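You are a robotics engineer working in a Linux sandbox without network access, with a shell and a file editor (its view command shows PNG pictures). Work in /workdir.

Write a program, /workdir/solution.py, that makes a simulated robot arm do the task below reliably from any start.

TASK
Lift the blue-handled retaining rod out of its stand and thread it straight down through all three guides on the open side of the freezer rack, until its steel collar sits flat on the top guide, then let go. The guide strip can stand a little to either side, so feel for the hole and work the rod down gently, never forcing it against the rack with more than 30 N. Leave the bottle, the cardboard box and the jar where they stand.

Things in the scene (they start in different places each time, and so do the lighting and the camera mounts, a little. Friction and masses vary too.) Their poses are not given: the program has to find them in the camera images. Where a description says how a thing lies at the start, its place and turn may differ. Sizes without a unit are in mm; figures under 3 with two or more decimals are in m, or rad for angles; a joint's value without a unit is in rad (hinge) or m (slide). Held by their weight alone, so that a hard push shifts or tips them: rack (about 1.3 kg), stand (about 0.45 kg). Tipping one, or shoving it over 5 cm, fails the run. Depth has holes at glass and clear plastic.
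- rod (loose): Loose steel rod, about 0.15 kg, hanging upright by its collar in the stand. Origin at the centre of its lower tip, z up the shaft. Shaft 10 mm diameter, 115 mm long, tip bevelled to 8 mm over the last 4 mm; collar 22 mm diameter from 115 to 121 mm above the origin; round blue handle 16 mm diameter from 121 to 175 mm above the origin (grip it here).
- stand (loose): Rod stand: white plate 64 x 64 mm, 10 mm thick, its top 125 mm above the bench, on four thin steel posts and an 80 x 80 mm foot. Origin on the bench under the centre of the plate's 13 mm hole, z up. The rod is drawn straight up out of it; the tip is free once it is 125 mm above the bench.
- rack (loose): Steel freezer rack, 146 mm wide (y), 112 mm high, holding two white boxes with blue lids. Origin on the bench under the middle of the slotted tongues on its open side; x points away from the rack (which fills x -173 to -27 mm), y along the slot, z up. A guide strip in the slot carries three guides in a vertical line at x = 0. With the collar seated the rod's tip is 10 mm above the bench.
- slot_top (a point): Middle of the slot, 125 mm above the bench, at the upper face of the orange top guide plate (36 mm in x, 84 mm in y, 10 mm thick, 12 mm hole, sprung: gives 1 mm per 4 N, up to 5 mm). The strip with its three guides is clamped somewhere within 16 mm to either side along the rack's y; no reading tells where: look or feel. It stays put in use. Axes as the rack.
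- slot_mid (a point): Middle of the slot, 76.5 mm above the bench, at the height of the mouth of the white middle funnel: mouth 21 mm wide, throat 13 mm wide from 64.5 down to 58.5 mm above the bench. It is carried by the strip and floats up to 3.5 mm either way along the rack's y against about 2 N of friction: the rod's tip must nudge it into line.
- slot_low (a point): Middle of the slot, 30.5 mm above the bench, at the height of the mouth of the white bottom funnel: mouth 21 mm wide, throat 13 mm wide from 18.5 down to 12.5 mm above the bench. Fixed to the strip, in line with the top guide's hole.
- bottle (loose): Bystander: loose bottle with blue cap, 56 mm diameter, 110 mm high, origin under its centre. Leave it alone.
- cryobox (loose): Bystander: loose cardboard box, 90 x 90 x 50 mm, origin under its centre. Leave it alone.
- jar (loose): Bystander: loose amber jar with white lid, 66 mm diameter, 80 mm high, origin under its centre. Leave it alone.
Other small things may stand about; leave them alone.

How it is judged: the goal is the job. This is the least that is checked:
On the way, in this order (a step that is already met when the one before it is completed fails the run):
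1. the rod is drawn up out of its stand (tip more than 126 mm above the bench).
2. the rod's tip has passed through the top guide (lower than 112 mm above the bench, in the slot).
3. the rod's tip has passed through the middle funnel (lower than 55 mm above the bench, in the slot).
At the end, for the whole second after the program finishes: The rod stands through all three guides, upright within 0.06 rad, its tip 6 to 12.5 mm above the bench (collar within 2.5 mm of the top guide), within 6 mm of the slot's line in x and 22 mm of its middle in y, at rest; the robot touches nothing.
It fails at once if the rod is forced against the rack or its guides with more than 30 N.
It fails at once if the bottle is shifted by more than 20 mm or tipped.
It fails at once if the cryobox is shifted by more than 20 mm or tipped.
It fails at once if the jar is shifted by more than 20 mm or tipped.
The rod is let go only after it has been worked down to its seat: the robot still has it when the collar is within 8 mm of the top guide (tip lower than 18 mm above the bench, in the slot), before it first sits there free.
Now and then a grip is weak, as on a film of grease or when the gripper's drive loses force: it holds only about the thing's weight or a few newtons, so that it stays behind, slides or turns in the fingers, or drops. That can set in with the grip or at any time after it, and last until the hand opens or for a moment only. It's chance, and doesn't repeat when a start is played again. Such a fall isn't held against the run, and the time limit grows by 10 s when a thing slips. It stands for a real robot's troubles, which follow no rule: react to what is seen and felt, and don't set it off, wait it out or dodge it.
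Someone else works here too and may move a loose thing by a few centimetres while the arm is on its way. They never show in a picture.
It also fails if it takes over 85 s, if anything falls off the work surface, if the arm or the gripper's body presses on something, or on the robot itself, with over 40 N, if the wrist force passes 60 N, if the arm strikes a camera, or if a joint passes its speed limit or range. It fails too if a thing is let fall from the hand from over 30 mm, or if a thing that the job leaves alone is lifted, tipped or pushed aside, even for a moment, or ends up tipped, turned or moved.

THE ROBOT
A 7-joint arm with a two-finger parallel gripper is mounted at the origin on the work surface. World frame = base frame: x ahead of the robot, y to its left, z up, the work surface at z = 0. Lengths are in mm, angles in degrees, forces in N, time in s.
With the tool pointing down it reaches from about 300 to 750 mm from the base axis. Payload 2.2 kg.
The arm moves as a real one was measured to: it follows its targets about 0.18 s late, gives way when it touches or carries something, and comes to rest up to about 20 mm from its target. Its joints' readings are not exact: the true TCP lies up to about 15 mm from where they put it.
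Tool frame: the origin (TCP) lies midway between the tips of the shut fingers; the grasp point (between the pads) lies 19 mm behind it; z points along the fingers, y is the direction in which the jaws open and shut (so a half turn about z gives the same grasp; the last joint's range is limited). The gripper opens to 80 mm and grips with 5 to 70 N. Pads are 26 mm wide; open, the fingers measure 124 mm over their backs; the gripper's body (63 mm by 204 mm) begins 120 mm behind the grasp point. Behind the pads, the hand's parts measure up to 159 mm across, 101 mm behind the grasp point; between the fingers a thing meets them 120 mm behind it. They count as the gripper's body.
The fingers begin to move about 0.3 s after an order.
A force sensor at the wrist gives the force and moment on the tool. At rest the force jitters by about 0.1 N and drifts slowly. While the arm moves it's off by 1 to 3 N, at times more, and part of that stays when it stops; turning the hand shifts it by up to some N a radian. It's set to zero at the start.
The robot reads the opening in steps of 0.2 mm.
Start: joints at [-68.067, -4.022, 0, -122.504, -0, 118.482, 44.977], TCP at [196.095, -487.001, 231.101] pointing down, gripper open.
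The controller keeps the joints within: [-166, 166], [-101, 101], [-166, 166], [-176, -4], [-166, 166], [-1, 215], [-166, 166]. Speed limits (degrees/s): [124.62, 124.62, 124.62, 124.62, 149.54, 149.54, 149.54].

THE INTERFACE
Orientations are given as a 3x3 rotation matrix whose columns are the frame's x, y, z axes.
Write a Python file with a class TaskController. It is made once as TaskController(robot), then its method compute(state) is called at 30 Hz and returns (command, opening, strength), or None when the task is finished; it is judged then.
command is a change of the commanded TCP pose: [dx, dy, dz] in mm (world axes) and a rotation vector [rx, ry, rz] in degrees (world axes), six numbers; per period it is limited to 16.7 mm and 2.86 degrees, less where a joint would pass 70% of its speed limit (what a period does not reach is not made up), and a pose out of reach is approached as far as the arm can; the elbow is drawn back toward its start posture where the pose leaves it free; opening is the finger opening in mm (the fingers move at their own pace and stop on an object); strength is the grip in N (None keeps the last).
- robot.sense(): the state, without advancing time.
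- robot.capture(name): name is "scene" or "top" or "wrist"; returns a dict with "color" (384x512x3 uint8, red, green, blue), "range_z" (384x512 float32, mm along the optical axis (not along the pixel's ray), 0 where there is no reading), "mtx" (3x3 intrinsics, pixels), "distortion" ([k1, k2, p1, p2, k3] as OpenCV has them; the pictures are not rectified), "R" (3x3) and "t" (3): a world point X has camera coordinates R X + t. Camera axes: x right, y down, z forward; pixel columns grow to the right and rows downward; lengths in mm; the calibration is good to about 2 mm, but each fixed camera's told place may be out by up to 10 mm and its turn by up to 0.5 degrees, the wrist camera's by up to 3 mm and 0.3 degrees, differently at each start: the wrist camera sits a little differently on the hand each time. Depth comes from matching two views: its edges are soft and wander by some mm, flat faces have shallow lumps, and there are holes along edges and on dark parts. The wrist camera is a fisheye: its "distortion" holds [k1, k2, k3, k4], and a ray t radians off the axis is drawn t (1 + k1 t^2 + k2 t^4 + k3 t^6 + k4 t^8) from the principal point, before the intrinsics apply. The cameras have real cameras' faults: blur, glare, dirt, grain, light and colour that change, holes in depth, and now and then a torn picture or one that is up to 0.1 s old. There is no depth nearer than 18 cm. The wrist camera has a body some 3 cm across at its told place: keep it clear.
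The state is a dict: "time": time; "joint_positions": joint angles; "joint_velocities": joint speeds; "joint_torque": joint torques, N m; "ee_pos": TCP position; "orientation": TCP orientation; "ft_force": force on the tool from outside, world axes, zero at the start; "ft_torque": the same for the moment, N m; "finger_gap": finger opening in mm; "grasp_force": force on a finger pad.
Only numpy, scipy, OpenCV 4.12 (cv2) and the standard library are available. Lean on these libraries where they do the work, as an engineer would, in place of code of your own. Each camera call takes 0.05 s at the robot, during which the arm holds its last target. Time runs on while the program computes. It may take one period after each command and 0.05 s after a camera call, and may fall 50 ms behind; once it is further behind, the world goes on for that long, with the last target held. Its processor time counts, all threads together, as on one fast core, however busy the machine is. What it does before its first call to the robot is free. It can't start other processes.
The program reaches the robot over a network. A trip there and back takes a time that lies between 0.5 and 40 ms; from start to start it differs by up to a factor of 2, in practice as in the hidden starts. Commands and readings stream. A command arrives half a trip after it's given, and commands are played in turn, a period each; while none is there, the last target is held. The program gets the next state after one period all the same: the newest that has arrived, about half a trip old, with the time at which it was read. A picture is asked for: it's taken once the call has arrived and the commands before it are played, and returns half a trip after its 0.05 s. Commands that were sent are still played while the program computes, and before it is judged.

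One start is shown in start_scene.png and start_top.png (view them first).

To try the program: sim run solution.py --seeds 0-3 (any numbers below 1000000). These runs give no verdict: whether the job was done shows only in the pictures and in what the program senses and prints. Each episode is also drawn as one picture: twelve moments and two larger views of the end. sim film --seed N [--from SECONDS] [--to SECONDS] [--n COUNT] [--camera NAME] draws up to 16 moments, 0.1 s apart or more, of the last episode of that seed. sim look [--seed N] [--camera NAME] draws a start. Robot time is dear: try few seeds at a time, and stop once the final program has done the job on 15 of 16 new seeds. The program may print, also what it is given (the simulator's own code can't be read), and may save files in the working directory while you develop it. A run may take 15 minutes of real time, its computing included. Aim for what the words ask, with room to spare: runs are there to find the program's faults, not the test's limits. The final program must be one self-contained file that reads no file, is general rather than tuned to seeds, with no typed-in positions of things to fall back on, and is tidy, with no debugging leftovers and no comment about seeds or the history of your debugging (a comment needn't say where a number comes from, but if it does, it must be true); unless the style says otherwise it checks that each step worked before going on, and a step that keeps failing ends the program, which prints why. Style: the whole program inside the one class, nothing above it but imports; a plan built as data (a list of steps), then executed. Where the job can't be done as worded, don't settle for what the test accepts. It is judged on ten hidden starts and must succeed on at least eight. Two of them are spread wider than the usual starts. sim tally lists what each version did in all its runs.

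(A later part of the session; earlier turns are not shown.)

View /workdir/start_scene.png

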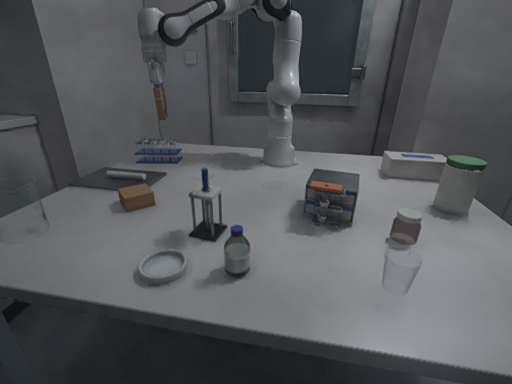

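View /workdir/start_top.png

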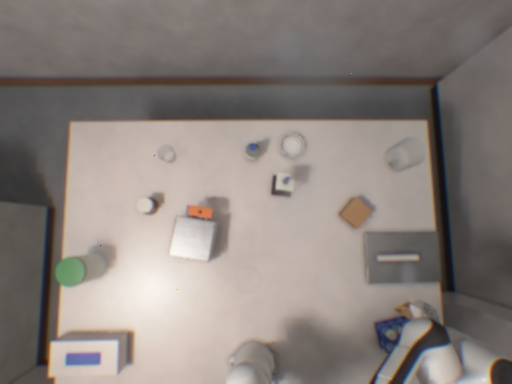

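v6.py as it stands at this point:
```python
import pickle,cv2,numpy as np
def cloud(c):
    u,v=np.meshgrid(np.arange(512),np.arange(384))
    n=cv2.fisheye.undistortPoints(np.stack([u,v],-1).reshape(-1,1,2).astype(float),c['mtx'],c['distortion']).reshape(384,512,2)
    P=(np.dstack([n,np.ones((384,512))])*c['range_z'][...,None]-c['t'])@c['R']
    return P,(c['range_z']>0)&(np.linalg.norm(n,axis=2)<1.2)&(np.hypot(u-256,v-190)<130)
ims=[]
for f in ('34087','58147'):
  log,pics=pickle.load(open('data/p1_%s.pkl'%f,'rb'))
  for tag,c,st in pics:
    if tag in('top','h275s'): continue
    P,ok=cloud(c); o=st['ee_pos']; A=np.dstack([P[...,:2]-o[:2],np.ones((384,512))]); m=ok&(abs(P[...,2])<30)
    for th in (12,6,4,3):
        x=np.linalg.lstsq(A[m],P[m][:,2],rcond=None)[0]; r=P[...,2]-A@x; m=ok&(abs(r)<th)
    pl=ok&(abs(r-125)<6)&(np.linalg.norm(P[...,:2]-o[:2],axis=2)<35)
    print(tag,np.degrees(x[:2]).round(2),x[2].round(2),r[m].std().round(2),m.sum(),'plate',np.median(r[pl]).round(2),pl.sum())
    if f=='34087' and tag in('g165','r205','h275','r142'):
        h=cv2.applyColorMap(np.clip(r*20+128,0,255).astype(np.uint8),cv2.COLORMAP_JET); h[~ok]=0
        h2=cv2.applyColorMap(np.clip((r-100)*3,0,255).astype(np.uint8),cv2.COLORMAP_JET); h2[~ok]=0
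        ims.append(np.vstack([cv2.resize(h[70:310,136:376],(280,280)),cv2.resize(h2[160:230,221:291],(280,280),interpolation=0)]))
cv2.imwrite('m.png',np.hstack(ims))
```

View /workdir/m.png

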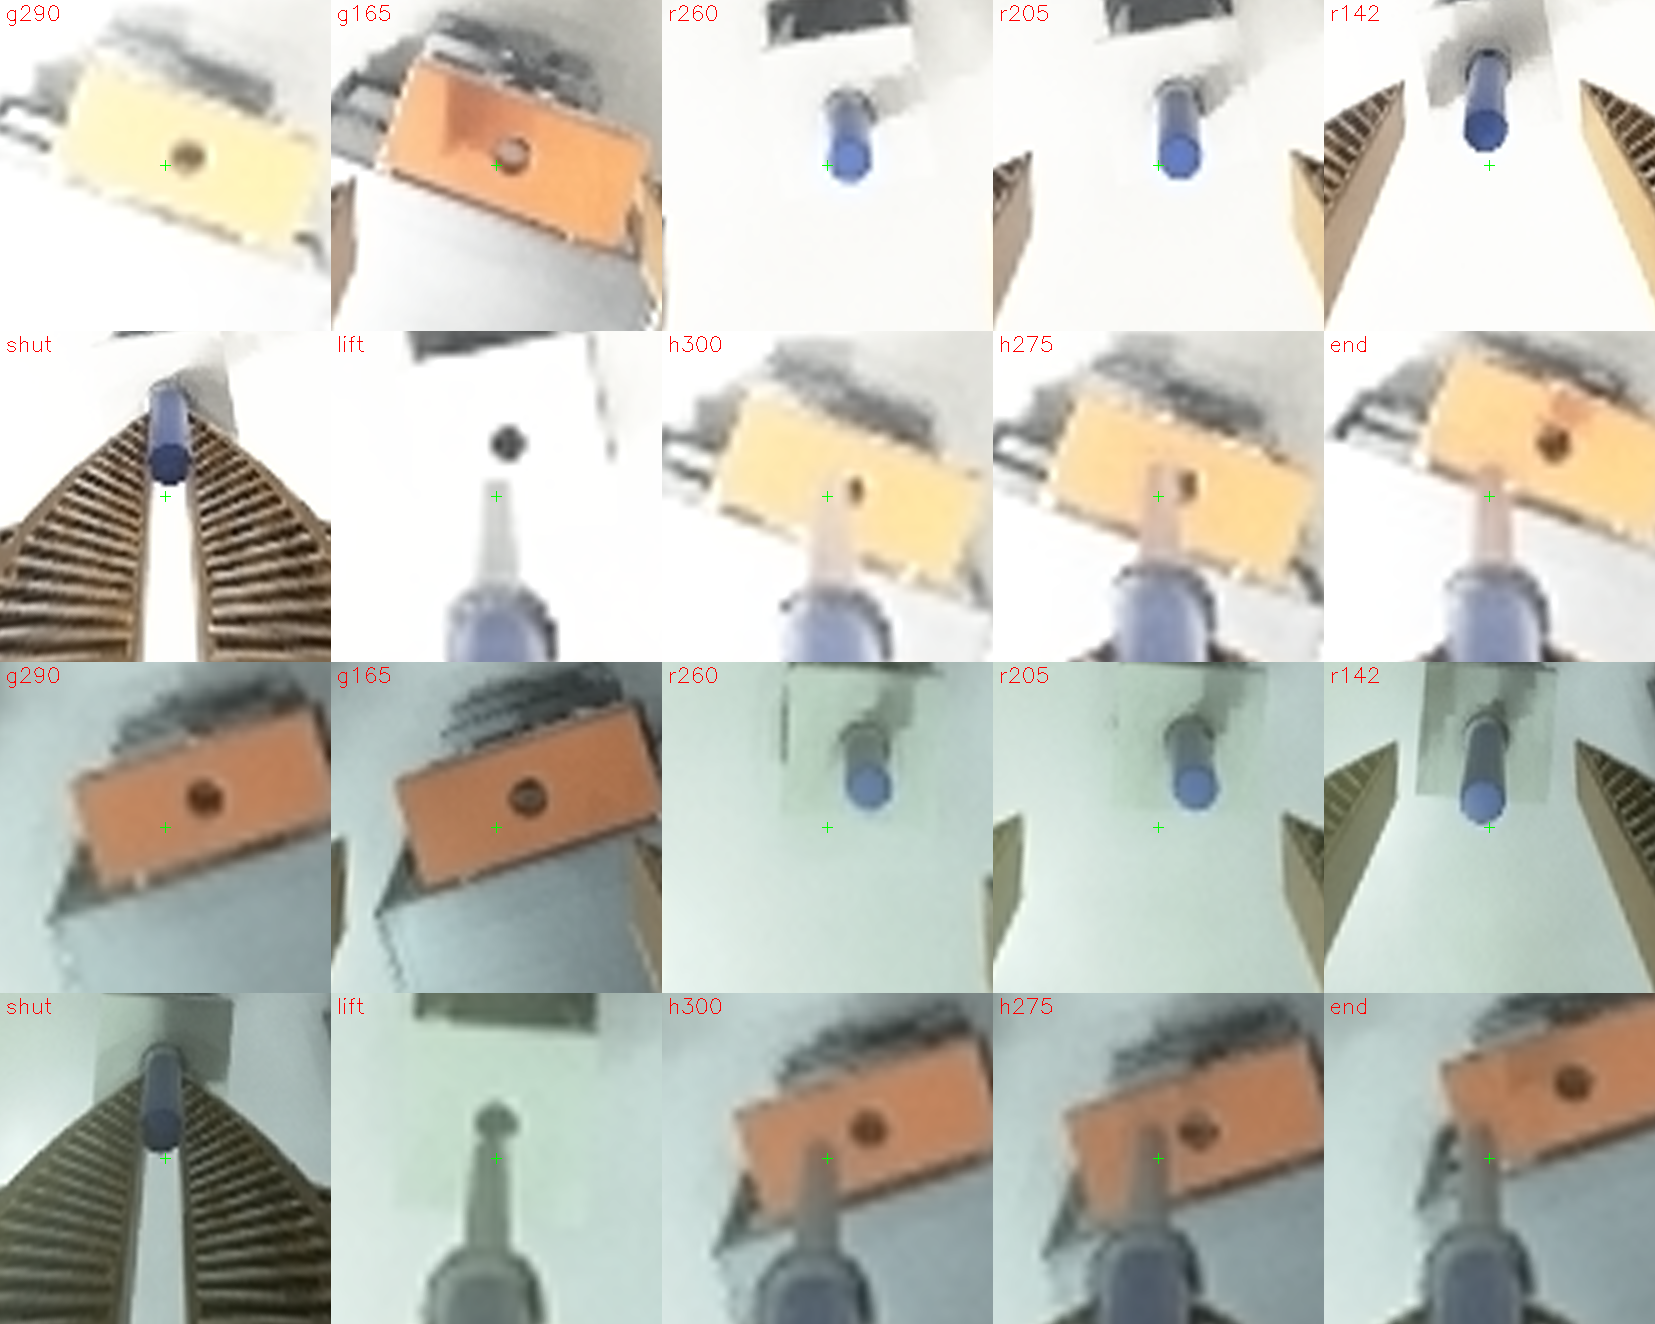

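```bash
cd /workdir; cat > v8.py <<'E'
exec(open('v6.py').read().split('ims=[]')[0])
np.set_printoptions(linewidth=200,suppress=True)
ims=[]
for f in ('34087','58147'):
  log,pics=pickle.load(open('data/p1_%s.pkl'%f,'rb')); last=''
  for tag,c,st in pics:
    if tag not in('lift','h300','h275','end'): continue
    P,ok=cloud(c); T=(P-st['ee_pos'])@st['orientation']
    m=ok&(abs(T[...,0])<30)&(abs(T[...,1])<20)&(T[...,2]<150)
    im=np.full((800,400,3),255,np.uint8)
    for p in T[m]:
        cv2.circle(im,(int(100+p[0]*4),int(150+p[2]*4)),2,(0,0,255),-1); cv2.circle(im,(int(300+p[1]*4),int(150+p[2]*4)),2,(255,0,0),-1)
    for x in (100,300): cv2.line(im,(x,0),(x,800),(0,0,0))
    for z in range(0,160,20): cv2.line(im,(0,150+4*z),(400,150+4*z),(200,200,200))
    ims.append(im)
    if tag=='lift': print(c['range_z'][178:208,249:264].round().astype(int))
cv2.imwrite('m.png',np.vstack([np.hstack(ims[i:i+4]) for i in (0,4)]))
E
python3 v8.py
```

View /workdir/m.png

```text
[[360 358 357 358 358 358 359   0 475 473 471 369 358 357 357]
 [358 358 358 359 359 358 359   0 465 380 361 358 357 358 358]
 [360 359 360 360 360 360 359 361   0 360 360 359 360 359 358]
 [359 360 361 360 361 359 361 360 359 360 360 361 361 361 361]
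 [361 362 360 362 361 359 321 317 321 359 361 362 360 361 363]
 [361 363 361 361 360 361 299 295 299 322 361 362 361 361 362]
 [364 362 364 363 363 310 287 282 287 305 362 362 362 363 361]
 [364 364 364 364 363 292 276 273 275 289 362 363 364 363 364]
 [365 364 366 365 364 283 268 264 266 275 361 365 363 364 365]
 [366 365 367 364 364 276 259 257 258 267 358 365 367 366 366]
 [366 367 365 366 365 267 252 249 250 258   0   0 450   0   0]
 [368 367 368 381   0 256 244 241 243 249 469 495 494 497 495]
 [476 476 475 478   0 242 235 234 236 244 448 498 498 497 498]
 [499 499 500 498   0 234 226 227 230 234   0 498 499 498 500]
 [502 503 501 499   0 222 201 204 207 226   0 493 498 500 500]
 [501 502 500   0 202 198 198 197 199 208   0   0   0 499 501]
 [504 502   0 209 198 199 198 198 198 198 198 202   0   0 500]
 [506   0 209 199 199 198 197 199 198 198 198 197 201   0 501]
 [506   0 200 197 198 195 193 194 194 195 197 197 198   0   0]
 [  0 212 199 196 192 190 189 189 190 191 193 196 199 199   0]
 [  0 201 198 195 188 184 183 182 184 185 188 192 197 200   0]
 [493 200 199 189 184 182   0   0 180 180 183 187 196 201 499]
 [504 202 198 184   0   0   0   0   0   0   0 181 192 208 503]
 [488 201 192 180   0   0   0   0   0   0   0   0 186 206 496]
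 [208 191 187   0   0   0   0   0   0   0   0   0 182 192   0]
 [187 190 183   0   0   0   0   0   0   0   0   0   0 190 188]
 [187 184   0   0   0   0   0   0   0   0   0   0   0 192 188]
 [  0   0   0   0   0   0   0   0   0   0   0   0   0 190 180]
 [  0   0   0   0   0   0   0   0   0   0   0   0   0   0   0]
 [180   0   0   0   0   0   0   0   0   0   0   0   0   0   0]]
[[357 358 357 358 358 373 435 473 435 360 358 358 359 358 359]
 [360 359 360 359 362   0 478 478 475 444 360 359 360 360 358]
 [359 360 360 361 362   0 474 477 455 366 361 360 360 359 360]
 [361 360 362 360 362 350 327 335 367 362 362 361 362 361 361]
 [362 363 363 363 347 309 303 317 362 363 361 363 362 362 361]
 [364 363 362 364 349 296 293 299 324 363 362 365 364 363 363]
 [366 363 364 365 355 284 284 288 313 363 362 363 364 364 362]
 [363 365 365 365 288 275 274 277 300 363 366 364 365 364 363]
 [366 365 366 364 282 267 265 270 288 364 365 365 366 366 365]
 [367 368 369 366 273 258 257 260 274 364 366 367 367 366 366]
 [374 368 368 367 264 252 250 253 264 365 366 367 366 368 368]
 [494 401 400 399 255 244 242 246 258 368 369 369 370 367 370]
 [502 500 500 494 253 236 238 241 257   0   0   0   0 485   0]
 [500 501 502 495 253 231 231 234   0 493 500 500 503 500 501]
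 [503 502   0   0   0 208 211 227   0 492 502 502 502 503 502]
 [505 496   0   0 208 200 203 208   0   0 492 503 501 505 504]
 [496   0 208 201 201 200 200 200 201 211   0   0 501 506 506]
 [242 204 199 200 200 200 200 200 199 201 203   0   0 504 507]
 [203 201 200 198 196 196 196 198 200 201 201 202   0 504 509]
 [201 201 197 193 192 190 192 194 196 198 200 203   0 466 509]
 [203 200 192 188 188 186 187 190 191 195 201 202 205   0   0]
 [201 196 188 184 183 183 184 185 188 191 198 202 204   0 510]
 [202 190 184 180   0 180   0 180 182 187 190 203 204   0 512]
 [194 185   0   0   0   0   0   0   0 182 186 194 196   0 515]
 [192 180   0   0   0   0   0   0   0   0 182 191 190   0 501]
 [194   0   0   0   0   0   0   0   0   0   0 192 190 188 195]
 [182   0   0   0   0   0   0   0   0   0   0 193 190 181 184]
 [  0   0   0   0   0   0   0   0   0   0   0   0   0 181 183]
 [  0   0   0   0   0   0   0   0   0   0   0   0   0 181 184]
 [  0   0   0   0   0   0   0   0   0   0   0   0   0 180   0]]
```

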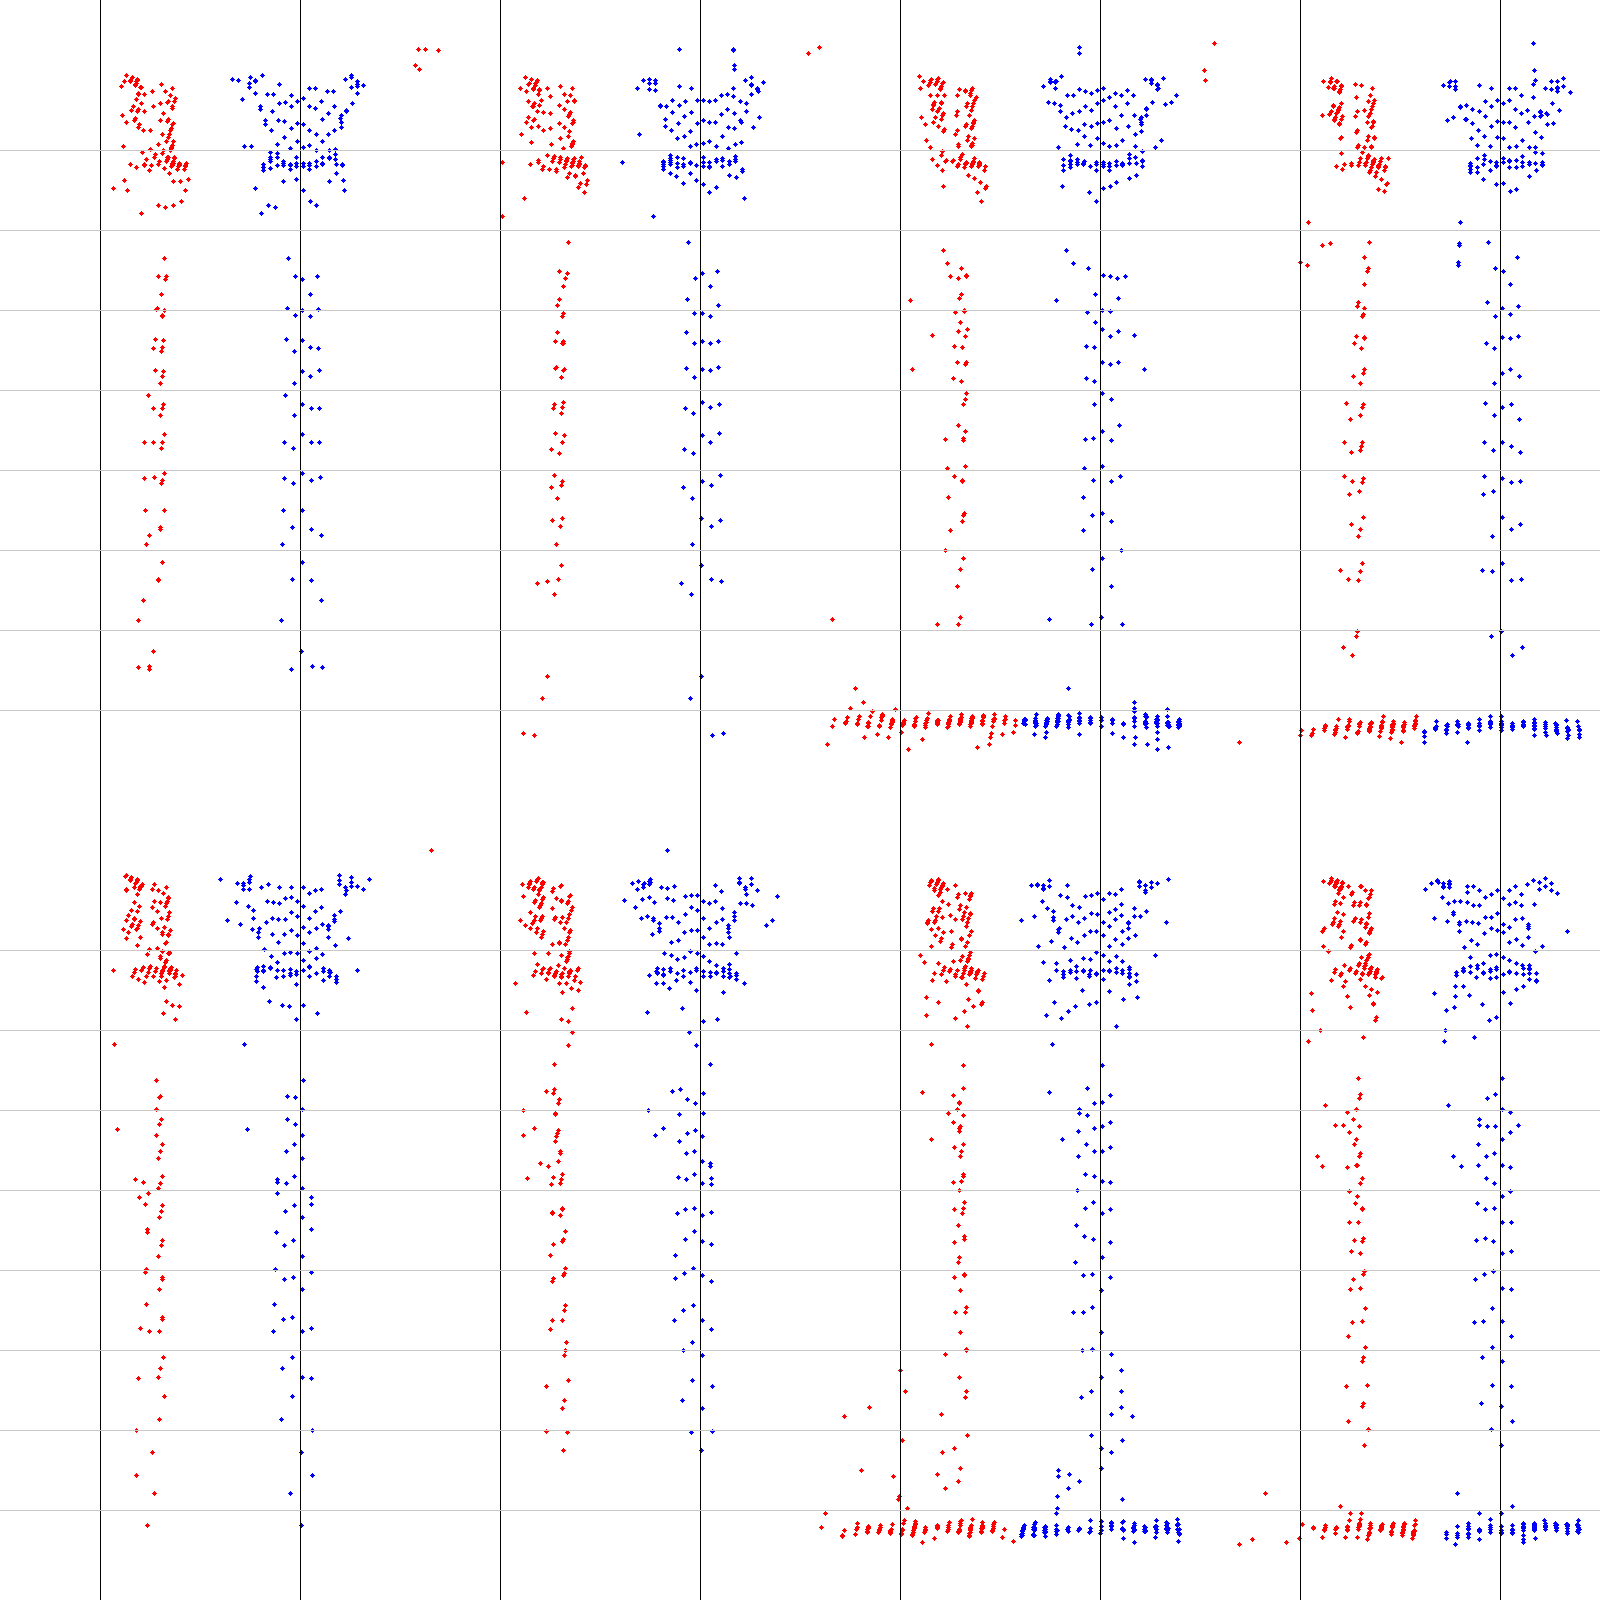

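```bash
cd /workdir; cat > solution.py <<'E'
import itertools
from types import SimpleNamespace

import cv2
import numpy as np
from scipy.optimize import least_squares
from scipy.spatial import cKDTree
from scipy.spatial.transform import Rotation


class TaskController:
    """Draws the retaining rod out of its stand and threads it through the rack's guides.

    The fixed cameras say roughly where things are. Everything fine is measured with the
    wrist camera, relative to the hand and to the bench as that camera sees it, so that
    errors of the joint readings and of the camera's mount cancel. Units: mm, N, s.
    """

    RATE = 30.0

    # The rod as (from, to, radius) along its axis, counted from the tip.
    SHAFT, COLLAR, HANDLE = (0.0, 115.0, 5.0), (115.0, 121.0, 11.0), (121.0, 175.0, 8.0)
    ROD_WEIGHT = 1.5
    PLATE_TOP = 125.0       # height of the stand's plate and of the top guide
    SEAT = 10.0             # height of the tip when the collar rests on either of them
    HOLE_RADIUS = 6.0

    LOOK_HEIGHT = 235.0     # of the TCP while it looks for the rod
    CARRY_HEIGHT = 152.0    # of the rod's tip
    GRIP_AT = 128.0         # place of the TCP along an upright rod
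    GRIP_FORCE = 50.0
    OPEN = 80.0
    HELD_GAP = (7.0, 20.0)  # finger readings that mean the handle is between the pads
    TOUCH_FORCE = 4.5
    PUSH_FORCE = 12.0

    # The arm: modified DH rows (a, d, alpha), and the impedance, joint friction and delay
    # that its torque readings show. SI units, apart from the lengths.
    DH = ((0, 333, 0), (0, 0, -90), (0, 316, 90), (82.5, 0, 90),
          (-82.5, 384, -90), (0, 0, 90), (88, 0, 90))
    FLANGE, TCP = 107.0, 312.3
    JOINT_STIFFNESS = np.diag([40.0, 30, 50, 25, 35, 25, 10])
    JOINT_DAMPING = np.diag([4.0, 6, 5, 5, 3, 2, 1])
    FLANGE_STIFFNESS = np.diag([400.0, 400, 400, 15, 15, 15])
    FLANGE_DAMPING = np.diag([37.0, 37, 37, 2, 2, 2])
    FRICTION_BIAS = np.array([0.25, -0.94, 0.58, 0.17, 0.15, -0.2, 0.0])
    FRICTION = np.array([0.45, 1.16, 0.4, 0.92, 0.8, 0.77, 0.44])
    MOVING_MASS = 4.5
    ELBOW_RETURN = 0.34     # rate at which joint 3 is drawn back to zero
    DELAY = 4               # periods

    class Failed(Exception):
        """A step did not work; the plan says where to take it up again."""

    class RodLost(Failed):
        """The rod is not in the hand, or must be gripped afresh."""

    # ------------------------------------------------------------------ the plan

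    def __init__(self, robot):
        self.robot = robot
        self.plan = [
            dict(name="survey", action=self.survey, retry="survey", tries=6),
            dict(name="find rod", action=self.find_rod, retry="find rod", tries=3),
            dict(name="grip rod", action=self.grip_rod, retry="find rod", tries=4),
            dict(name="draw rod", action=self.draw_rod, retry="find rod", tries=4),
            dict(name="find hole", action=self.find_hole, retry="find hole", tries=4),
            dict(name="enter hole", action=self.enter_hole, retry="find hole", tries=9),
            dict(name="thread rod", action=self.thread_rod, retry="thread rod", tries=6),
            dict(name="let go", action=self.let_go, retry="let go", tries=2),
            dict(name="check seat", action=self.check_seat, retry="find rod", tries=2),
        ]
        self.failures = {step["name"]: 0 for step in self.plan}
        self.commands = self.execute()
        self.state = None
        self.rays = {}
        self.opening = self.OPEN
        self.bench = None       # the bench as the wrist camera last saw it
        self.rod = None         # the rod in the world, as last seen
        self.held = None        # the rod in the tool frame, while it is gripped
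        self.hole = None        # centre of the top guide's hole

    def compute(self, state):
        self.state = state
        return next(self.commands, None)

    def execute(self):
        """Runs the plan; a failed step sends it back, a step out of tries ends it."""
        self.start_servo()
        names = [step["name"] for step in self.plan]
        index = 0
        while index < len(self.plan):
            step = self.plan[index]
            try:
                yield from step["action"]()
                index += 1
            except self.Failed as failure:
                self.failures[step["name"]] += 1
                print(f"{self.state['time']:.1f} s, {step['name']}: {failure}")
                if self.failures[step["name"]] >= step["tries"]:
                    print(f"Giving up: '{step['name']}' keeps failing ({failure}).")
                    return
                lost = isinstance(failure, self.RodLost)
                index = names.index("find rod" if lost else step["retry"])
        print(f"{self.state['time']:.1f} s: the rod is seated.")

    # ------------------------------------------------------------------ the steps

    def survey(self):
        """Finds the handle and the top guide roughly, with a fixed camera."""
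        yield from self.hold(0.1)
        camera = ("top", "scene")[self.failures["survey"] % 2]
        view = self.look(camera, 2)
        handle = self.densest(view.points[view.blue & self.within(view.height, 138, 200)], 20)
        guide = self.densest(view.points[view.orange & self.within(view.height, 108, 140)], 50)
        if len(handle) < 4 or len(guide) < 20:
            raise self.Failed(f"the {camera} camera does not show both the rod and the guide")
        self.rod_place = np.median(handle, axis=0)
        self.hole = np.append(np.median(guide, axis=0)[:2], self.PLATE_TOP)
        middle = self.rod_place + self.hole
        self.heading = self.unit([middle[0], middle[1], 0.0])

    def find_rod(self):
        """Looks down on the rod with the hand open."""
        self.held = None
        yield from self.open_hand()
        here = self.goal.position
        height = max(self.LOOK_HEIGHT, min(here[2], 300.0))
        if here[2] < height - 10:
            yield from self.move(np.append(here[:2], height), speed=150)
        above = np.append(self.rod_place[:2], height)
        yield from self.move(above, self.hand_frame([0, 0, -1], self.heading), speed=260)
        yield from self.settle(1.5)
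        self.rod = self.see_upright_rod(self.look("wrist", 2), self.rod_place, 120)
        if self.rod is None:
            raise self.Failed("the rod is not to be seen")
        self.rod_place = self.along(self.rod, 150)

    def grip_rod(self):
        """Comes down round the handle, looking again on the way, and shuts the fingers."""
        frame = self.hand_frame(-self.bench.up, self.heading)
        for place in (self.HANDLE[1] + 18, self.GRIP_AT):
            for _ in range(4):
                target = self.along(self.rod, place)
                if (yield from self.move(target, frame, speed=70, limit=8.0)):
                    raise self.Failed("the fingers met something on the way to the handle")
                yield from self.settle(0.8)
                self.rod = self.see_upright_rod(self.look("wrist", 3), self.rod_place, 70)
                if self.rod is None:
                    raise self.Failed("lost sight of the handle")
                self.rod_place = self.along(self.rod, 150)
                error = np.linalg.norm(self.along(self.rod, place) - target)
                if error < (1.2 if place == self.GRIP_AT else 5.0):
                    break
        yield from self.shut_hand()

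    def draw_rod(self):
        """Draws the rod up, and checks the grip while the tip is still in its hole."""
        gripped = self.held
        yield from self.slide_to(self.PLATE_TOP - 22, speed=60)
        yield from self.settle(1.0)
        self.held = self.see_held_rod(self.look("wrist", 3))
        slip = np.linalg.norm(self.held.tip - gripped.tip)
        if slip > 6.0:
            yield from self.slide_to(self.SEAT + 1, speed=60)
            raise self.RodLost(f"the rod slipped {slip:.0f} mm in the fingers")
        if (yield from self.slide_to(self.CARRY_HEIGHT, speed=70)):
            raise self.Failed("the rod is caught in its stand")

    def find_hole(self):
        """Holds the tip just behind the hole, and measures both in the same pictures."""
        if self.tip_height() < self.PLATE_TOP + 12:
            yield from self.slide_to(self.PLATE_TOP + 18, speed=50)
        for _ in range(4):
            aim = self.hole
            far = np.linalg.norm((aim - self.tip())[:2]) > 60
            height = self.CARRY_HEIGHT if far else self.PLATE_TOP + 18
            spot = self.at_height(aim - 14 * self.heading, height)
            if (yield from self.move_tip(spot, speed=170, limit=10.0)):
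                raise self.Failed("the rod met something on the way to the rack")
            yield from self.settle(0.8)
            view = self.look("wrist", 4)
            self.held = self.see_held_rod(view)
            guide = self.see_guide(view)
            hole = self.see_hole(view, guide)
            self.hole = guide if hole is None else hole
            if hole is not None and np.linalg.norm((hole - aim)[:2]) < 5.0:
                return
        raise self.Failed("the guide's hole is not to be seen")

    def enter_hole(self):
        """Lowers the tip into the top guide; after a miss it feels on a ring round the spot."""
        misses = self.failures["enter hole"]
        angle = 2.4 * misses
        offset = 2.2 * np.array([np.cos(angle), np.sin(angle), 0.0]) * (misses > 1)
        yield from self.move_tip(self.at_height(self.hole + offset, self.PLATE_TOP + 7), speed=30)
        yield from self.settle(0.4)
        if (yield from self.slide_to(self.PLATE_TOP - 16, speed=14, limit=self.TOUCH_FORCE)):
            raise self.Failed(f"the tip stopped at a height of {self.tip_height():.0f} mm")
        view = self.look("wrist", 2)
        self.held = self.see_held_rod(view)
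        if np.linalg.norm((self.see_guide(view) - self.tip())[:2]) > 10.0:
            raise self.Failed("the tip went down beside the guide")

    def thread_rod(self):
        """Works the rod down through both funnels until the collar is felt on the guide."""
        stops = self.failures["thread rod"]
        if stops:
            yield from self.slide_to(min(self.tip_height() + 8, self.PLATE_TOP - 12), speed=25)
            lean = np.radians(0.8) * np.array([np.cos(2.4 * stops), np.sin(2.4 * stops), 0.0])
            pivot = self.at_height(self.tip(), self.PLATE_TOP - 5)
            yield from self.turn_about(pivot, lean)
        stuck = yield from self.slide_to(self.SEAT + 5, speed=26, limit=self.PUSH_FORCE)
        if not stuck:
            stuck = yield from self.slide_to(self.SEAT - 7, speed=8, limit=self.TOUCH_FORCE + 2)
        yield from self.hold(0.3)
        self.held = self.see_held_rod(self.look("wrist", 2))
        if not stuck or self.tip_height() > self.SEAT + 2.0:
            raise self.Failed(f"no seat felt; the tip is at a height of {self.tip_height():.0f} mm")

    def let_go(self):
        """Opens the fingers and draws the hand back along them."""
        self.rod_place = self.tip() + 150 * self.bench.up
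        self.held = None
        yield from self.open_hand()
        if self.state["finger_gap"] < self.OPEN - 15:
            raise self.Failed("the fingers do not open")
        yield from self.move(self.goal.position - 80 * self.goal.frame.as_matrix()[:, 2], speed=90)

    def check_seat(self):
        """Sees that the rod stands in the guide with its collar down."""
        yield from self.settle(1.5)
        view = self.look("wrist", 3)
        rod = self.see_upright_rod(view, self.rod_place, 40)
        if rod is None or np.linalg.norm((self.see_guide(view) - rod.tip)[:2]) > 10.0:
            raise self.Failed("the rod does not stand in the guide")
        if self.height(rod.tip) > self.SEAT + 2.5:
            raise self.Failed(f"the collar is {self.height(rod.tip) - self.SEAT:.0f} mm too high")

    # ------------------------------------------------------------------ the hand

    def open_hand(self):
        self.opening = self.OPEN
        for _ in range(int(2 * self.RATE)):
            if self.state["finger_gap"] > self.OPEN - 12:
                return
            yield from self.hold(1 / self.RATE)

    def shut_hand(self):
        """Shuts the fingers on the rod last seen, and notes how it lies in them."""
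        self.opening = 0.0
        gaps = []
        for _ in range(int(2.5 * self.RATE)):
            yield from self.hold(1 / self.RATE)
            gaps.append(self.state["finger_gap"])
            if gaps[-1] < self.OPEN - 20 and len(gaps) > 6 and gaps[-6] - gaps[-1] < 0.3:
                break
        if not self.HELD_GAP[0] < gaps[-1] < self.HELD_GAP[1]:
            raise self.Failed(f"the fingers shut to {gaps[-1]:.0f} mm, not on the handle")
        frame, position = self.state["orientation"], self.state["ee_pos"]
        self.held = SimpleNamespace(tip=(self.rod.tip - position) @ frame, axis=self.rod.axis @ frame)

    def tip(self):
        return self.state["ee_pos"] + self.state["orientation"] @ self.held.tip

    def tip_height(self):
        return self.height(self.tip())

    # ------------------------------------------------------------------ motion

    def hold(self, seconds):
        for _ in range(round(seconds * self.RATE)):
            yield self.servo(self.goal.position, self.goal.frame)

    def settle(self, tolerance):
        """Waits, for 1.5 s at most, until the hand rests at its goal."""
        calm = 0
        for _ in range(int(1.5 * self.RATE)):
            yield self.servo(self.goal.position, self.goal.frame)
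            error = self.difference(self.goal, self.pose())
            near = 1000 * np.linalg.norm(error[:3]) + 130 * np.linalg.norm(error[3:]) < tolerance
            calm = calm + 1 if near else 0
            if calm >= 5:
                return

    def move(self, position, frame=None, speed=100.0, limit=15.0, give=False):
        """Moves in a straight line. Returns True if a force over `limit` stopped it.

        With `give`, the line shifts sideways away from what the rod rubs against.
        """
        start = self.goal
        travel = position - start.position
        turn = np.zeros(3) if frame is None else (frame * start.frame.inv()).as_rotvec()
        distance = np.linalg.norm(travel)
        ramp = np.clip(np.sqrt(speed) / 18, 0.3, 1.0)
        cruise = max(distance / speed, np.linalg.norm(turn) / 0.8, ramp)
        pulse = np.hanning(int(ramp * self.RATE) + 2)
        rates = np.convolve(np.ones(int(cruise * self.RATE)), pulse)
        shares = np.append(np.cumsum(rates) / rates.sum(), np.ones(self.DELAY))
        rest, shift = self.wrench.copy(), np.zeros(3)
        for share in shares:
            load = self.wrench - rest
            if np.linalg.norm(load[:3]) > limit:
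                self.stop()
                return True
            if give:
                shift += 5.0 / self.RATE * self.side_force(load)
                shift *= 5.0 / max(5.0, np.linalg.norm(shift))
            yield self.servo(start.position + share * travel + shift,
                             Rotation.from_rotvec(share * turn) * start.frame)
        return False

    def move_tip(self, point, **options):
        """Brings the held rod's tip to `point`, with the rod upright."""
        axis = self.goal.frame.apply(self.held.axis)
        frame = Rotation.align_vectors([self.bench.up], [axis])[0] * self.goal.frame
        return (yield from self.move(point - frame.apply(self.held.tip), frame, **options))

    def slide_to(self, height, speed, limit=8.0):
        """Moves the held rod straight up or down until its tip is at `height`."""
        tip = self.goal.position + self.goal.frame.apply(self.held.tip)
        position = self.goal.position + (height - self.height(tip)) * self.bench.up
        return (yield from self.move(position, speed=speed, limit=limit, give=True))

    def turn_about(self, pivot, turn):
        turn = Rotation.from_rotvec(turn)
        yield from self.move(pivot + turn.apply(self.goal.position - pivot), turn * self.goal.frame)

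    def side_force(self, load):
        """The sideways force on the rod, from the wrist's moment, which is the quieter signal."""
        sensor = self.state["ee_pos"] - (self.TCP - self.FLANGE) * self.state["orientation"][:, 2]
        arm = (self.at_height(self.tip(), self.PLATE_TOP - 5) - sensor) / 1000
        moment = load[3:] - np.cross(arm, [0.0, 0.0, load[2]])
        force = np.array([moment[1], -moment[0], 0.0]) / arm[2]
        size = np.linalg.norm(force)
        noise = 0.3 + 1.5 * np.linalg.norm(arm[:2]) / abs(arm[2])
        return force * np.clip(size - noise, 0.0, 2.0) / max(size, noise)

    # ------------------------------------------------------------------ the servo

    def start_servo(self):
        self.goal = self.target = self.pose()
        self.recent_goals = [self.goal] * (self.DELAY + 1)
        self.joint_speed = np.zeros(7)
        self.direction = np.zeros(7)
        self.trim = np.zeros(7)
        self.recent_trims = [self.trim] * 12
        self.wrench = np.zeros(6)

    def stop(self):
        """Makes the present pose the goal and forgets the push built up against an obstacle."""
        self.goal = SimpleNamespace(position=self.state["ee_pos"], frame=self.goal.frame)
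        self.recent_goals = [self.goal] * (self.DELAY + 1)
        self.joint_speed = np.zeros(7)
        self.trim = self.recent_trims[0]

    def servo(self, position, frame):
        """One period's command that makes the soft, sticky arm follow the given goal.

        It works out the joint torques wanted (damping, friction, load and PID feedback) and
        offsets the arm's target by the stretch at which its impedance gives those torques.
        """
        state = self.state
        if self.held is not None and state["finger_gap"] < self.HELD_GAP[0]:
            self.rod_place = self.tip()
            raise self.RodLost("the rod has left the fingers")
        self.wrench += 0.4 * (np.append(state["ft_force"], state["ft_torque"]) - self.wrench)
        joints = np.radians(state["joint_positions"])
        tool, flange = self.jacobian(joints, self.TCP), self.jacobian(joints, self.FLANGE)
        inverse = tool.T @ np.linalg.inv(tool @ tool.T + 1e-5 * np.eye(6))
        stiffness = self.JOINT_STIFFNESS + flange.T @ self.FLANGE_STIFFNESS @ flange
        damping = self.JOINT_DAMPING + flange.T @ self.FLANGE_DAMPING @ flange

        goal = SimpleNamespace(position=position, frame=frame)
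        speed = inverse @ self.difference(goal, self.goal) * self.RATE
        acceleration = (speed - self.joint_speed) * self.RATE
        self.goal, self.joint_speed = goal, speed
        self.recent_goals = self.recent_goals[1:] + [goal]
        due, due_next = self.recent_goals[:2]
        error = inverse @ self.difference(due, self.pose())
        error_rate = inverse @ (self.difference(due_next, due) * self.RATE
                                - tool @ np.radians(state["joint_velocities"]))

        swivel = np.eye(7)[2] - inverse @ tool[:, 2]
        elbow = -self.ELBOW_RETURN * joints[2] * swivel / max(swivel[2], 0.1)
        wanted = speed + elbow + 2.4 * (error + 0.075 * error_rate)
        sense = np.clip(wanted / (0.0023 * np.array([1, 1, 1, 1, 1, 1, 3])), -1, 1)
        self.direction += 0.4 * (sense - self.direction)
        self.trim = self.trim + 2.5 / self.RATE * stiffness @ np.clip(error, -0.006, 0.006)
        self.recent_trims = self.recent_trims[1:] + [self.trim]
        weight = 0.0 if self.held is None else self.ROD_WEIGHT
        torque = (self.FRICTION_BIAS + self.FRICTION * self.direction + self.trim
                  + damping @ speed + weight * tool[2]
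                  + self.MOVING_MASS * flange[:3].T @ flange[:3] @ acceleration
                  + stiffness @ (0.65 * error + 0.065 * error_rate))

        stretch = tool @ np.linalg.solve(stiffness, torque)
        step = self.difference(SimpleNamespace(position=position + 1000 * stretch[:3],
                                               frame=Rotation.from_rotvec(stretch[3:]) * frame),
                               self.target)
        step /= max(1.0, np.linalg.norm(step[:3]) / 0.016, np.linalg.norm(step[3:]) / 0.045,
                    np.abs(inverse @ step).max() / 0.045)
        self.target = SimpleNamespace(position=self.target.position + 1000 * step[:3],
                                      frame=Rotation.from_rotvec(step[3:]) * self.target.frame)
        return np.append(1000 * step[:3], np.degrees(step[3:])), self.opening, self.GRIP_FORCE

    def pose(self):
        return SimpleNamespace(position=np.array(self.state["ee_pos"]),
                               frame=Rotation.from_matrix(self.state["orientation"]))

    @staticmethod
    def difference(pose, other):
        """`pose` less `other`, in m and rad."""
        return np.append((pose.position - other.position) / 1000,
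                         (pose.frame * other.frame.inv()).as_rotvec())

    def links(self, joints):
        """The seven joints' frames, as 4x4 matrices."""
        frames, frame = [], np.eye(4)
        for (a, d, alpha), angle in zip(self.DH, joints):
            ca, sa = np.cos(np.radians(alpha)), np.sin(np.radians(alpha))
            c, s = np.cos(angle), np.sin(angle)
            frame = frame @ np.array([[c, -s, 0, a], [s * ca, c * ca, -sa, -d * sa],
                                      [s * sa, c * sa, ca, d * ca], [0, 0, 0, 1]])
            frames.append(frame)
        return np.array(frames)

    def jacobian(self, joints, reach):
        """For the point `reach` mm along the last joint's axis; in m and rad."""
        frames = self.links(joints)
        axes, origins = frames[:, :3, 2], frames[:, :3, 3]
        arms = (origins[-1] + reach * axes[-1] - origins) / 1000
        return np.vstack([np.cross(axes, arms).T, axes.T])

    # ------------------------------------------------------------------ seeing

    def look(self, camera, count):
        """Takes `count` pictures; returns them with their coloured points above the bench."""
        shots = [self.robot.capture(camera) for _ in range(count)]
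        self.state = self.robot.sense()
        if camera not in self.rays:
            self.rays[camera] = self.pixel_rays(shots[0], fisheye=camera == "wrist")
        pixels, rays = self.rays[camera]
        points, colours = [], []
        for shot in shots:
            depth = shot["range_z"].ravel()[pixels]
            cloud = (rays * depth[:, None] - shot["t"]) @ shot["R"]
            keep = (depth > 0) & self.within(np.hypot(cloud[:, 0], cloud[:, 1]), 200, 900)
            points.append(cloud[keep])
            colours.append(shot["color"].reshape(-1, 3)[pixels[keep]])
        points, colours = np.vstack(points), np.vstack(colours)
        bench = self.fit_bench(points[::11])
        if camera == "wrist" or self.bench is None:
            self.bench = bench
        height = points @ bench.up - bench.level
        white = np.median(colours[::11][np.abs(height[::11]) < 3], axis=0)
        raised = self.within(height, 3.0, 400.0)
        red, green, blue = ((colours[raised] + 4.0) / (white + 4.0)).T
        return SimpleNamespace(shots=shots, points=points[raised], height=height[raised],
                               blue=(blue > 1.18 * red) & (blue > 1.08 * green),
                               orange=(red > 1.25 * blue) & (red > green))

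    @staticmethod
    def pixel_rays(shot, fisheye):
        """The usable pixels' indices, and their rays at unit depth."""
        rows, columns = np.indices(shot["range_z"].shape).reshape(2, -1)
        matrix = shot["mtx"]
        off_axis = np.hypot(columns - matrix[0, 2], rows - matrix[1, 2]) / matrix[0, 0]
        pixels = np.flatnonzero(off_axis < 1.15)
        grid = np.stack([columns, rows], axis=1)[pixels, None].astype(float)
        undistort = cv2.fisheye.undistortPoints if fisheye else cv2.undistortPoints
        rays = undistort(grid, matrix, np.asarray(shot["distortion"]))[:, 0]
        return pixels, np.column_stack([rays, np.ones(len(rays))])

    def fit_bench(self, points):
        terms = np.column_stack([points[:, :2], np.ones(len(points))])
        error = points[:, 2]
        for band in (30, 12, 6, 4, 3):
            near = np.abs(error) < band
            if near.sum() < 200:
                raise self.Failed("the bench is not to be seen")
            plane = np.linalg.lstsq(terms[near], points[near, 2], rcond=None)[0]
            error = points[:, 2] - terms @ plane
        up = self.unit([-plane[0], -plane[1], 1.0])
        return SimpleNamespace(up=up, level=plane[2] * up[2])

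    def see_upright_rod(self, view, place, radius):
        """The rod that stands in a hole within `radius` of `place`, or None."""
        near = np.linalg.norm(view.points[:, :2] - place[:2], axis=1) < radius
        high = near & (view.height > self.PLATE_TOP + 3.5)
        handle = self.densest(view.points[high & view.blue], 14)
        if len(handle) < 12:
            return None
        centre, up = np.median(handle, axis=0), self.bench.up
        points = view.points[high & (np.linalg.norm(view.points[:, :2] - centre[:2], axis=1) < 18)]
        guesses = [SimpleNamespace(tip=self.at_height(centre - back * self.heading, height), axis=up)
                   for back in (0.0, 3.0, 6.0) for height in np.arange(self.SEAT, self.PLATE_TOP, 3)]
        return self.fit_rod(points, guesses, firmness=300.0)

    def see_held_rod(self, view):
        """Measures the rod in the tool frame; it may have slid or turned between the pads."""
        points = (view.points - self.state["ee_pos"]) @ self.state["orientation"]
        beyond_fingers = (points[:, 2] > 2.0) | (np.abs(points[:, 1]) < 5.0)
        points = points[(np.abs(points[:, 1]) < 14) & beyond_fingers
                        & (np.linalg.norm(points, axis=1) < 190)
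                        & (view.height > self.PLATE_TOP + 3.5)]
        grip = self.along(self.held, 145)
        guesses = []
        for angle in np.radians(np.arange(-30, 31, 2)):
            axis = Rotation.from_rotvec([0.0, angle, 0.0]).apply(self.held.axis)
            guesses += [SimpleNamespace(tip=grip - length * axis, axis=axis)
                        for length in np.arange(115, 196, 3)]
        rod = self.fit_rod(points, guesses, firmness=20.0)
        if rod is None:
            raise self.Failed("the rod is not to be seen in the hand")
        return rod

    def fit_rod(self, points, guesses, firmness):
        """Fits the rod's shape to `points` from the best of `guesses`; None if it is not there.

        `firmness` says how strongly the guess's direction is kept.
        """
        if len(points) < 30:
            return None
        sample = points[::len(points) // 250 + 1]
        guess = min(guesses, key=lambda rod: np.minimum(np.abs(self.off_rod(sample, rod)), 3).sum())
        across = np.linalg.svd(guess.axis[None])[2][1:]
        grip = self.along(guess, 130)

        def rod_from(values):
            axis = self.unit(guess.axis + values[3:] @ across / 100)
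            return SimpleNamespace(tip=grip + values[:3] - 130 * axis, axis=axis)

        def residuals(values):
            distance = self.off_rod(points, rod_from(values))
            softened = np.sign(distance) * np.sqrt(np.log1p((distance / 0.7) ** 2))
            return np.append(softened, np.sqrt(firmness) / 3 * values[3:])

        rod = rod_from(least_squares(residuals, np.zeros(5), max_nfev=25, ftol=1e-4).x)
        rod.support = int((np.abs(self.off_rod(points, rod)) < 1.5).sum())
        return rod if rod.support >= 30 else None

    def off_rod(self, points, rod):
        """Signed distances of `points` from the rod's surface."""
        offsets = points - rod.tip
        along = offsets @ rod.axis
        radial = np.linalg.norm(offsets - along[:, None] * rod.axis, axis=1)
        distances = []
        for start, end, radius in (self.SHAFT, self.COLLAR, self.HANDLE):
            side, face = radial - radius, np.maximum(start - along, along - end)
            outside = np.hypot(np.maximum(side, 0), np.maximum(face, 0))
            distances.append(outside + np.minimum(np.maximum(side, face), 0))
        return np.min(distances, axis=0)

    def see_guide(self, view):
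        """The middle of the orange plate's upper face."""
        near = np.linalg.norm(view.points[:, :2] - self.hole[:2], axis=1) < 150
        level = np.abs(view.height - self.PLATE_TOP) < 4
        plate = self.densest(view.points[near & level & view.orange], 55)
        if len(plate) < 60:
            raise self.Failed("the top guide is not to be seen")
        centre = cv2.minAreaRect(plate[:, :2].astype(np.float32))[0]
        return self.at_height(np.append(centre, plate[:, 2].mean()), self.PLATE_TOP)

    def see_hole(self, view, guide):
        """The centre of the dark disc near the guide's middle, or None if the pictures disagree."""
        pitch, half = 0.25, 72
        x, y = pitch * (np.indices((2 * half + 1,) * 2) - half)
        plane = self.at_height(guide + np.stack([x, y, 0 * x], axis=-1).reshape(-1, 3), self.PLATE_TOP)
        radius = np.hypot(x, y)[28:-28, 28:-28]
        pattern = np.clip(radius - self.HOLE_RADIUS, -1, 1).astype(np.float32)
        mask = (radius < self.HOLE_RADIUS + 3.5).astype(np.float32)
        found = []
        for shot in view.shots:
            seen = (plane @ shot["R"].T + shot["t"])[:, None]
            pixels = cv2.fisheye.projectPoints(seen, np.zeros(3), np.zeros(3), shot["mtx"],
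                                               np.asarray(shot["distortion"]))[0]
            picture = cv2.remap(shot["color"].astype(np.float32),
                                pixels.reshape(*x.shape, 2).astype(np.float32), None, cv2.INTER_CUBIC)
            glow = picture[..., 0] - 0.4 * picture[..., 2]
            scores = np.nan_to_num(cv2.matchTemplate(glow, pattern, cv2.TM_CCOEFF_NORMED, mask=mask))
            row, column = np.unravel_index(scores.argmax(), scores.shape)
            if scores[row, column] > 0.6:
                found.append(plane.reshape(*x.shape, 3)[row + half - 28, column + half - 28])
        if len(found) < 2:
            return None
        middle = np.median(found, axis=0)
        agreeing = [point for point in found if np.linalg.norm(point - middle) < 1.2]
        return np.mean(agreeing, axis=0) if len(agreeing) >= 2 else None

    # ------------------------------------------------------------------ geometry

    def height(self, points):
        return points @ self.bench.up - self.bench.level

    def at_height(self, points, height):
        """`points` moved straight up or down to `height` above the bench."""
        return points + np.multiply.outer(height - self.height(points), self.bench.up)

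    def hand_frame(self, fingers, camera_side):
        """The orientation with z along `fingers` and x as near `camera_side` as it can be."""
        z = self.unit(fingers)
        y = self.unit(np.cross(z, camera_side))
        return Rotation.from_matrix(np.column_stack([np.cross(y, z), y, z]))

    @staticmethod
    def densest(points, radius):
        """Those of `points` that lie within `radius`, seen from above, of their densest spot."""
        if not len(points):
            return points
        tree = cKDTree(points[:, :2])
        seeds = points[::len(points) // 200 + 1, :2]
        centre = seeds[tree.query_ball_point(seeds, radius, return_length=True).argmax()]
        for _ in range(3):
            group = points[tree.query_ball_point(centre, radius)]
            centre = group[:, :2].mean(axis=0)
        return group

    @staticmethod
    def along(rod, distance):
        return rod.tip + distance * rod.axis

    @staticmethod
    def within(values, low, high):
        return (values > low) & (values < high)

    @staticmethod
    def unit(vector):
        return np.asarray(vector, float) / np.linalg.norm(vector)
E
sed -i 's/\[row + half - 28, column + half - 28\]/[row + half - 28, column + half - 28]/' solution.py
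cat > devtail.py <<'E'

import pickle, traceback
Base = TaskController
class TaskController(Base):
    def __init__(s, robot):
        super().__init__(robot); s.log=[]; s.views=[]; s.id=None; s.cur=''
        np.set_printoptions(precision=2, suppress=True, linewidth=200)
        for st in s.plan: st['action']=s.wrap(st['name'], st['action'])
    def wrap(s,name,f):
        def g():
            s.cur=name; s.say('>',name); yield from f()
        return g
    def say(s,*a): print('  %.1f'%s.state['time'],*a)
    def compute(s, st):
        try: r=super().compute(st)
        except Exception: traceback.print_exc(); print(traceback.format_exc()); r=None
        if r is None:
            pickle.dump((s.log,s.views),open('/workdir/data/r_%s.pkl'%s.id,'wb')); print('saved',s.id)
        else:
            d=s.recent_goals[0]; s.log.append(dict(st,p=d.position,R=d.frame.as_matrix(),cmd=r[0],step=s.cur,trim=s.trim,tiph=s.tip_height() if s.held else 0))
        return r
    def look(s,cam,n):
        v=super().look(cam,n)
        if s.id is None: s.id=int(v.shots[0]['color'].sum()%100000)
        s.views.append((s.cur,cam,v.shots,s.state,s.held,s.hole)); return v
    def see_upright_rod(s,*a):
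        r=super().see_upright_rod(*a); s.say('  rod',r and (r.tip,'h %.1f'%s.height(r.tip),r.support,'in tool',(s.along(r,128)-s.state['ee_pos'])@s.state['orientation'])); return r
    def see_held_rod(s,*a):
        r=super().see_held_rod(*a); s.say('  held',r.tip,np.degrees(r.axis[:2]),r.support,'gap %.1f'%s.state['finger_gap'],'tip',s.state['ee_pos']+s.state['orientation']@r.tip,'h %.1f'%s.height(s.state['ee_pos']+s.state['orientation']@r.tip)); return r
    def see_guide(s,*a):
        r=super().see_guide(*a); s.say('  guide',r); return r
    def see_hole(s,*a):
        r=super().see_hole(*a); s.say('  hole',r); return r
E
cat > off.py <<'E'
import pickle,numpy as np,time,glob
from types import SimpleNamespace as NS
from solution import TaskController as T
np.set_printoptions(precision=2,suppress=True,linewidth=200)
class R:
    def capture(s,n): s.i+=1; return s.shots[s.i%len(s.shots)]
    def sense(s): return s.st
    def set(s,shots,st): s.shots=shots; s.st=st; s.i=-1
if __name__=='__main__':
  for f in sorted(glob.glob('data/p0*')):
    d=pickle.load(open(f,'rb'))
    for cam in ('top','scene'):
        r=R(); c=T(r); r.set(d[cam],d['state']); t=time.time(); view=c.look(cam,2)
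        h=c.densest(view.points[view.blue & c.within(view.height, 138, 200)], 20); g=c.densest(view.points[view.orange & c.within(view.height, 108, 140)], 50)
        print(cam,len(h),np.median(h,0),len(g),np.median(g,0),time.time()-t)
  for f in ('34087','58147'):
    log,pics=pickle.load(open('data/p1_%s.pkl'%f,'rb')); r=R(); c=T(r); c.heading=np.array([1.,0,0])
    for tag,sh,st in pics:
        if tag in('top','start','h275s'): continue
        r.set([sh,sh],st); t=time.time(); v=c.look('wrist',2); c.hole=st['ee_pos']
        if tag[0]=='r': x=c.see_upright_rod(v,st['ee_pos'],100); print(tag,x,x and c.height(x.tip))
        if tag[0] in 'ghe': g=c.see_guide(v); print(tag,g,c.see_hole(v,g))
        if tag[0] in 'lhe': c.held=NS(tip=np.array([7,0,128.]),axis=np.array([0,0,-1.])); print(tag,c.see_held_rod(v),time.time()-t)
E
export OMP_NUM_THREADS=1 OPENBLAS_NUM_THREADS=1; python3 off.py
```

```text
top 46 [501.67 155.53 167.94] 350 [ 474.51 -171.49  118.64] 0.0721588134765625
scene 101 [512.24 150.52 167.12] 312 [ 489.24 -169.86  128.34] 0.05439448356628418
top 51 [675.83 -90.93 172.62] 316 [602.4  205.43 128.31] 0.06241178512573242
scene 183 [679.35 -92.74 167.88] 584 [603.6  198.26 130.51] 0.05092978477478027
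top 50 [696.06 -67.34 176.15] 386 [608.22 101.77 130.32] 0.06156611442565918
scene 195 [693.95 -63.66 161.61] 597 [608.43 109.23 121.31] 0.053128719329833984
top 37 [588.    84.33 160.83] 366 [629.82 -92.93 112.48] 0.05096888542175293
scene 143 [606.8   70.8  158.61] 558 [ 647.96 -102.24  117.4 ] 0.04623532295227051
top 7 [449.55 142.52 178.1 ] 338 [ 476.91 -110.81  128.2 ] 0.058649301528930664
scene 96 [456.75 147.01 155.74] 349 [488.16 -99.87 117.65] 0.05574965476989746
top 40 [627.94 -32.24 157.19] 316 [573.13 234.82 115.4 ] 0.05245351791381836
scene 131 [638.63 -33.36 169.57] 503 [581.93 233.43 131.12] 0.05553865432739258
g290 [603.87 192.93 131.79] [606.11 196.68 131.82]
g165 [604.44 197.44 131.75] [604.94 198.69 131.76]
g165 [604.75 197.07 131.74] [605.   198.57 131.75]
r260 namespace(tip=array([ 679.67, -101.08,   17.3 ]), axis=array([-0.02,  0.01,  1.  ]), support=178) 9.940229135072485
r205 namespace(tip=array([679.08, -99.9 ,  17.14]), axis=array([-0.01,  0.01,  1.  ]), support=294) 9.880274241323004
r205 namespace(tip=array([679.32, -99.93,  17.22]), axis=array([-0.01,  0.01,  1.  ]), support=284) 9.936476924625346
r142 namespace(tip=array([679.42, -99.14,  17.21]), axis=array([-0.01,  0.01,  1.  ]), support=168) 10.060273578951282
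lift namespace(tip=array([ 11.98,   0.71, 124.93]), axis=array([-0.01, -0.  , -1.  ]), support=212) 0.055272579193115234
h300 [605.77 195.61 132.03] [605.27 196.11 132.02]
h300 namespace(tip=array([ 20.51,  -0.2 , 124.41]), axis=array([-0.08,  0.  , -1.  ]), support=166) 0.07281374931335449
h275 [605.73 196.18 132.04] [605.73 195.93 132.04]
h275 namespace(tip=array([ 18.93,  -0.78, 124.75]), axis=array([-0.07,  0.01, -1.  ]), support=168) 0.06490826606750488
end [606.23 197.56 132.24] [605.98 197.56 132.24]
end namespace(tip=array([ 19.38,  -0.47, 124.61]), axis=array([-0.07,  0.01, -1.  ]), support=168) 0.07252311706542969
g290 [ 639.52 -109.07  130.2 ] [ 639.02 -108.57  130.18]
g165 [ 638.75 -106.62  130.46] [ 639.   -106.37  130.46]
g165 [ 638.66 -106.79  130.43] [ 638.91 -106.29  130.43]
r260 namespace(tip=array([603.03,  69.88,  15.48]), axis=array([-0.02,  0.01,  1.  ]), support=170) 10.377080650680377
r205 namespace(tip=array([602.6 ,  69.44,  15.73]), axis=array([-0.02,  0.01,  1.  ]), support=280) 10.524394994996406
r205 namespace(tip=array([602.52,  69.91,  15.61]), axis=array([-0.02,  0.01,  1.  ]), support=288) 10.413772921286144
r142 None None
lift namespace(tip=array([ 11.45,  -1.7 , 121.12]), axis=array([-0.02, -0.  , -1.  ]), support=198) 0.05134105682373047
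h300 [ 639.79 -109.75  130.37] [ 638.79 -108.5   130.34]
h300 namespace(tip=array([ 24.21,   0.19, 126.49]), axis=array([-0.11, -0.01, -0.99]), support=168) 0.06976675987243652
h275 [ 639.78 -108.28  130.35] [ 638.53 -107.53  130.32]
h275 namespace(tip=array([ 21.91,  -0.17, 127.03]), axis=array([-0.09, -0.01, -1.  ]), support=188) 0.07110834121704102
end [ 639.71 -108.79  130.62] [ 639.21 -108.04  130.6 ]
end namespace(tip=array([ 11.85,  -2.15, 126.73]), axis=array([-0.02,  0.  , -1.  ]), support=234) 0.06699347496032715
```

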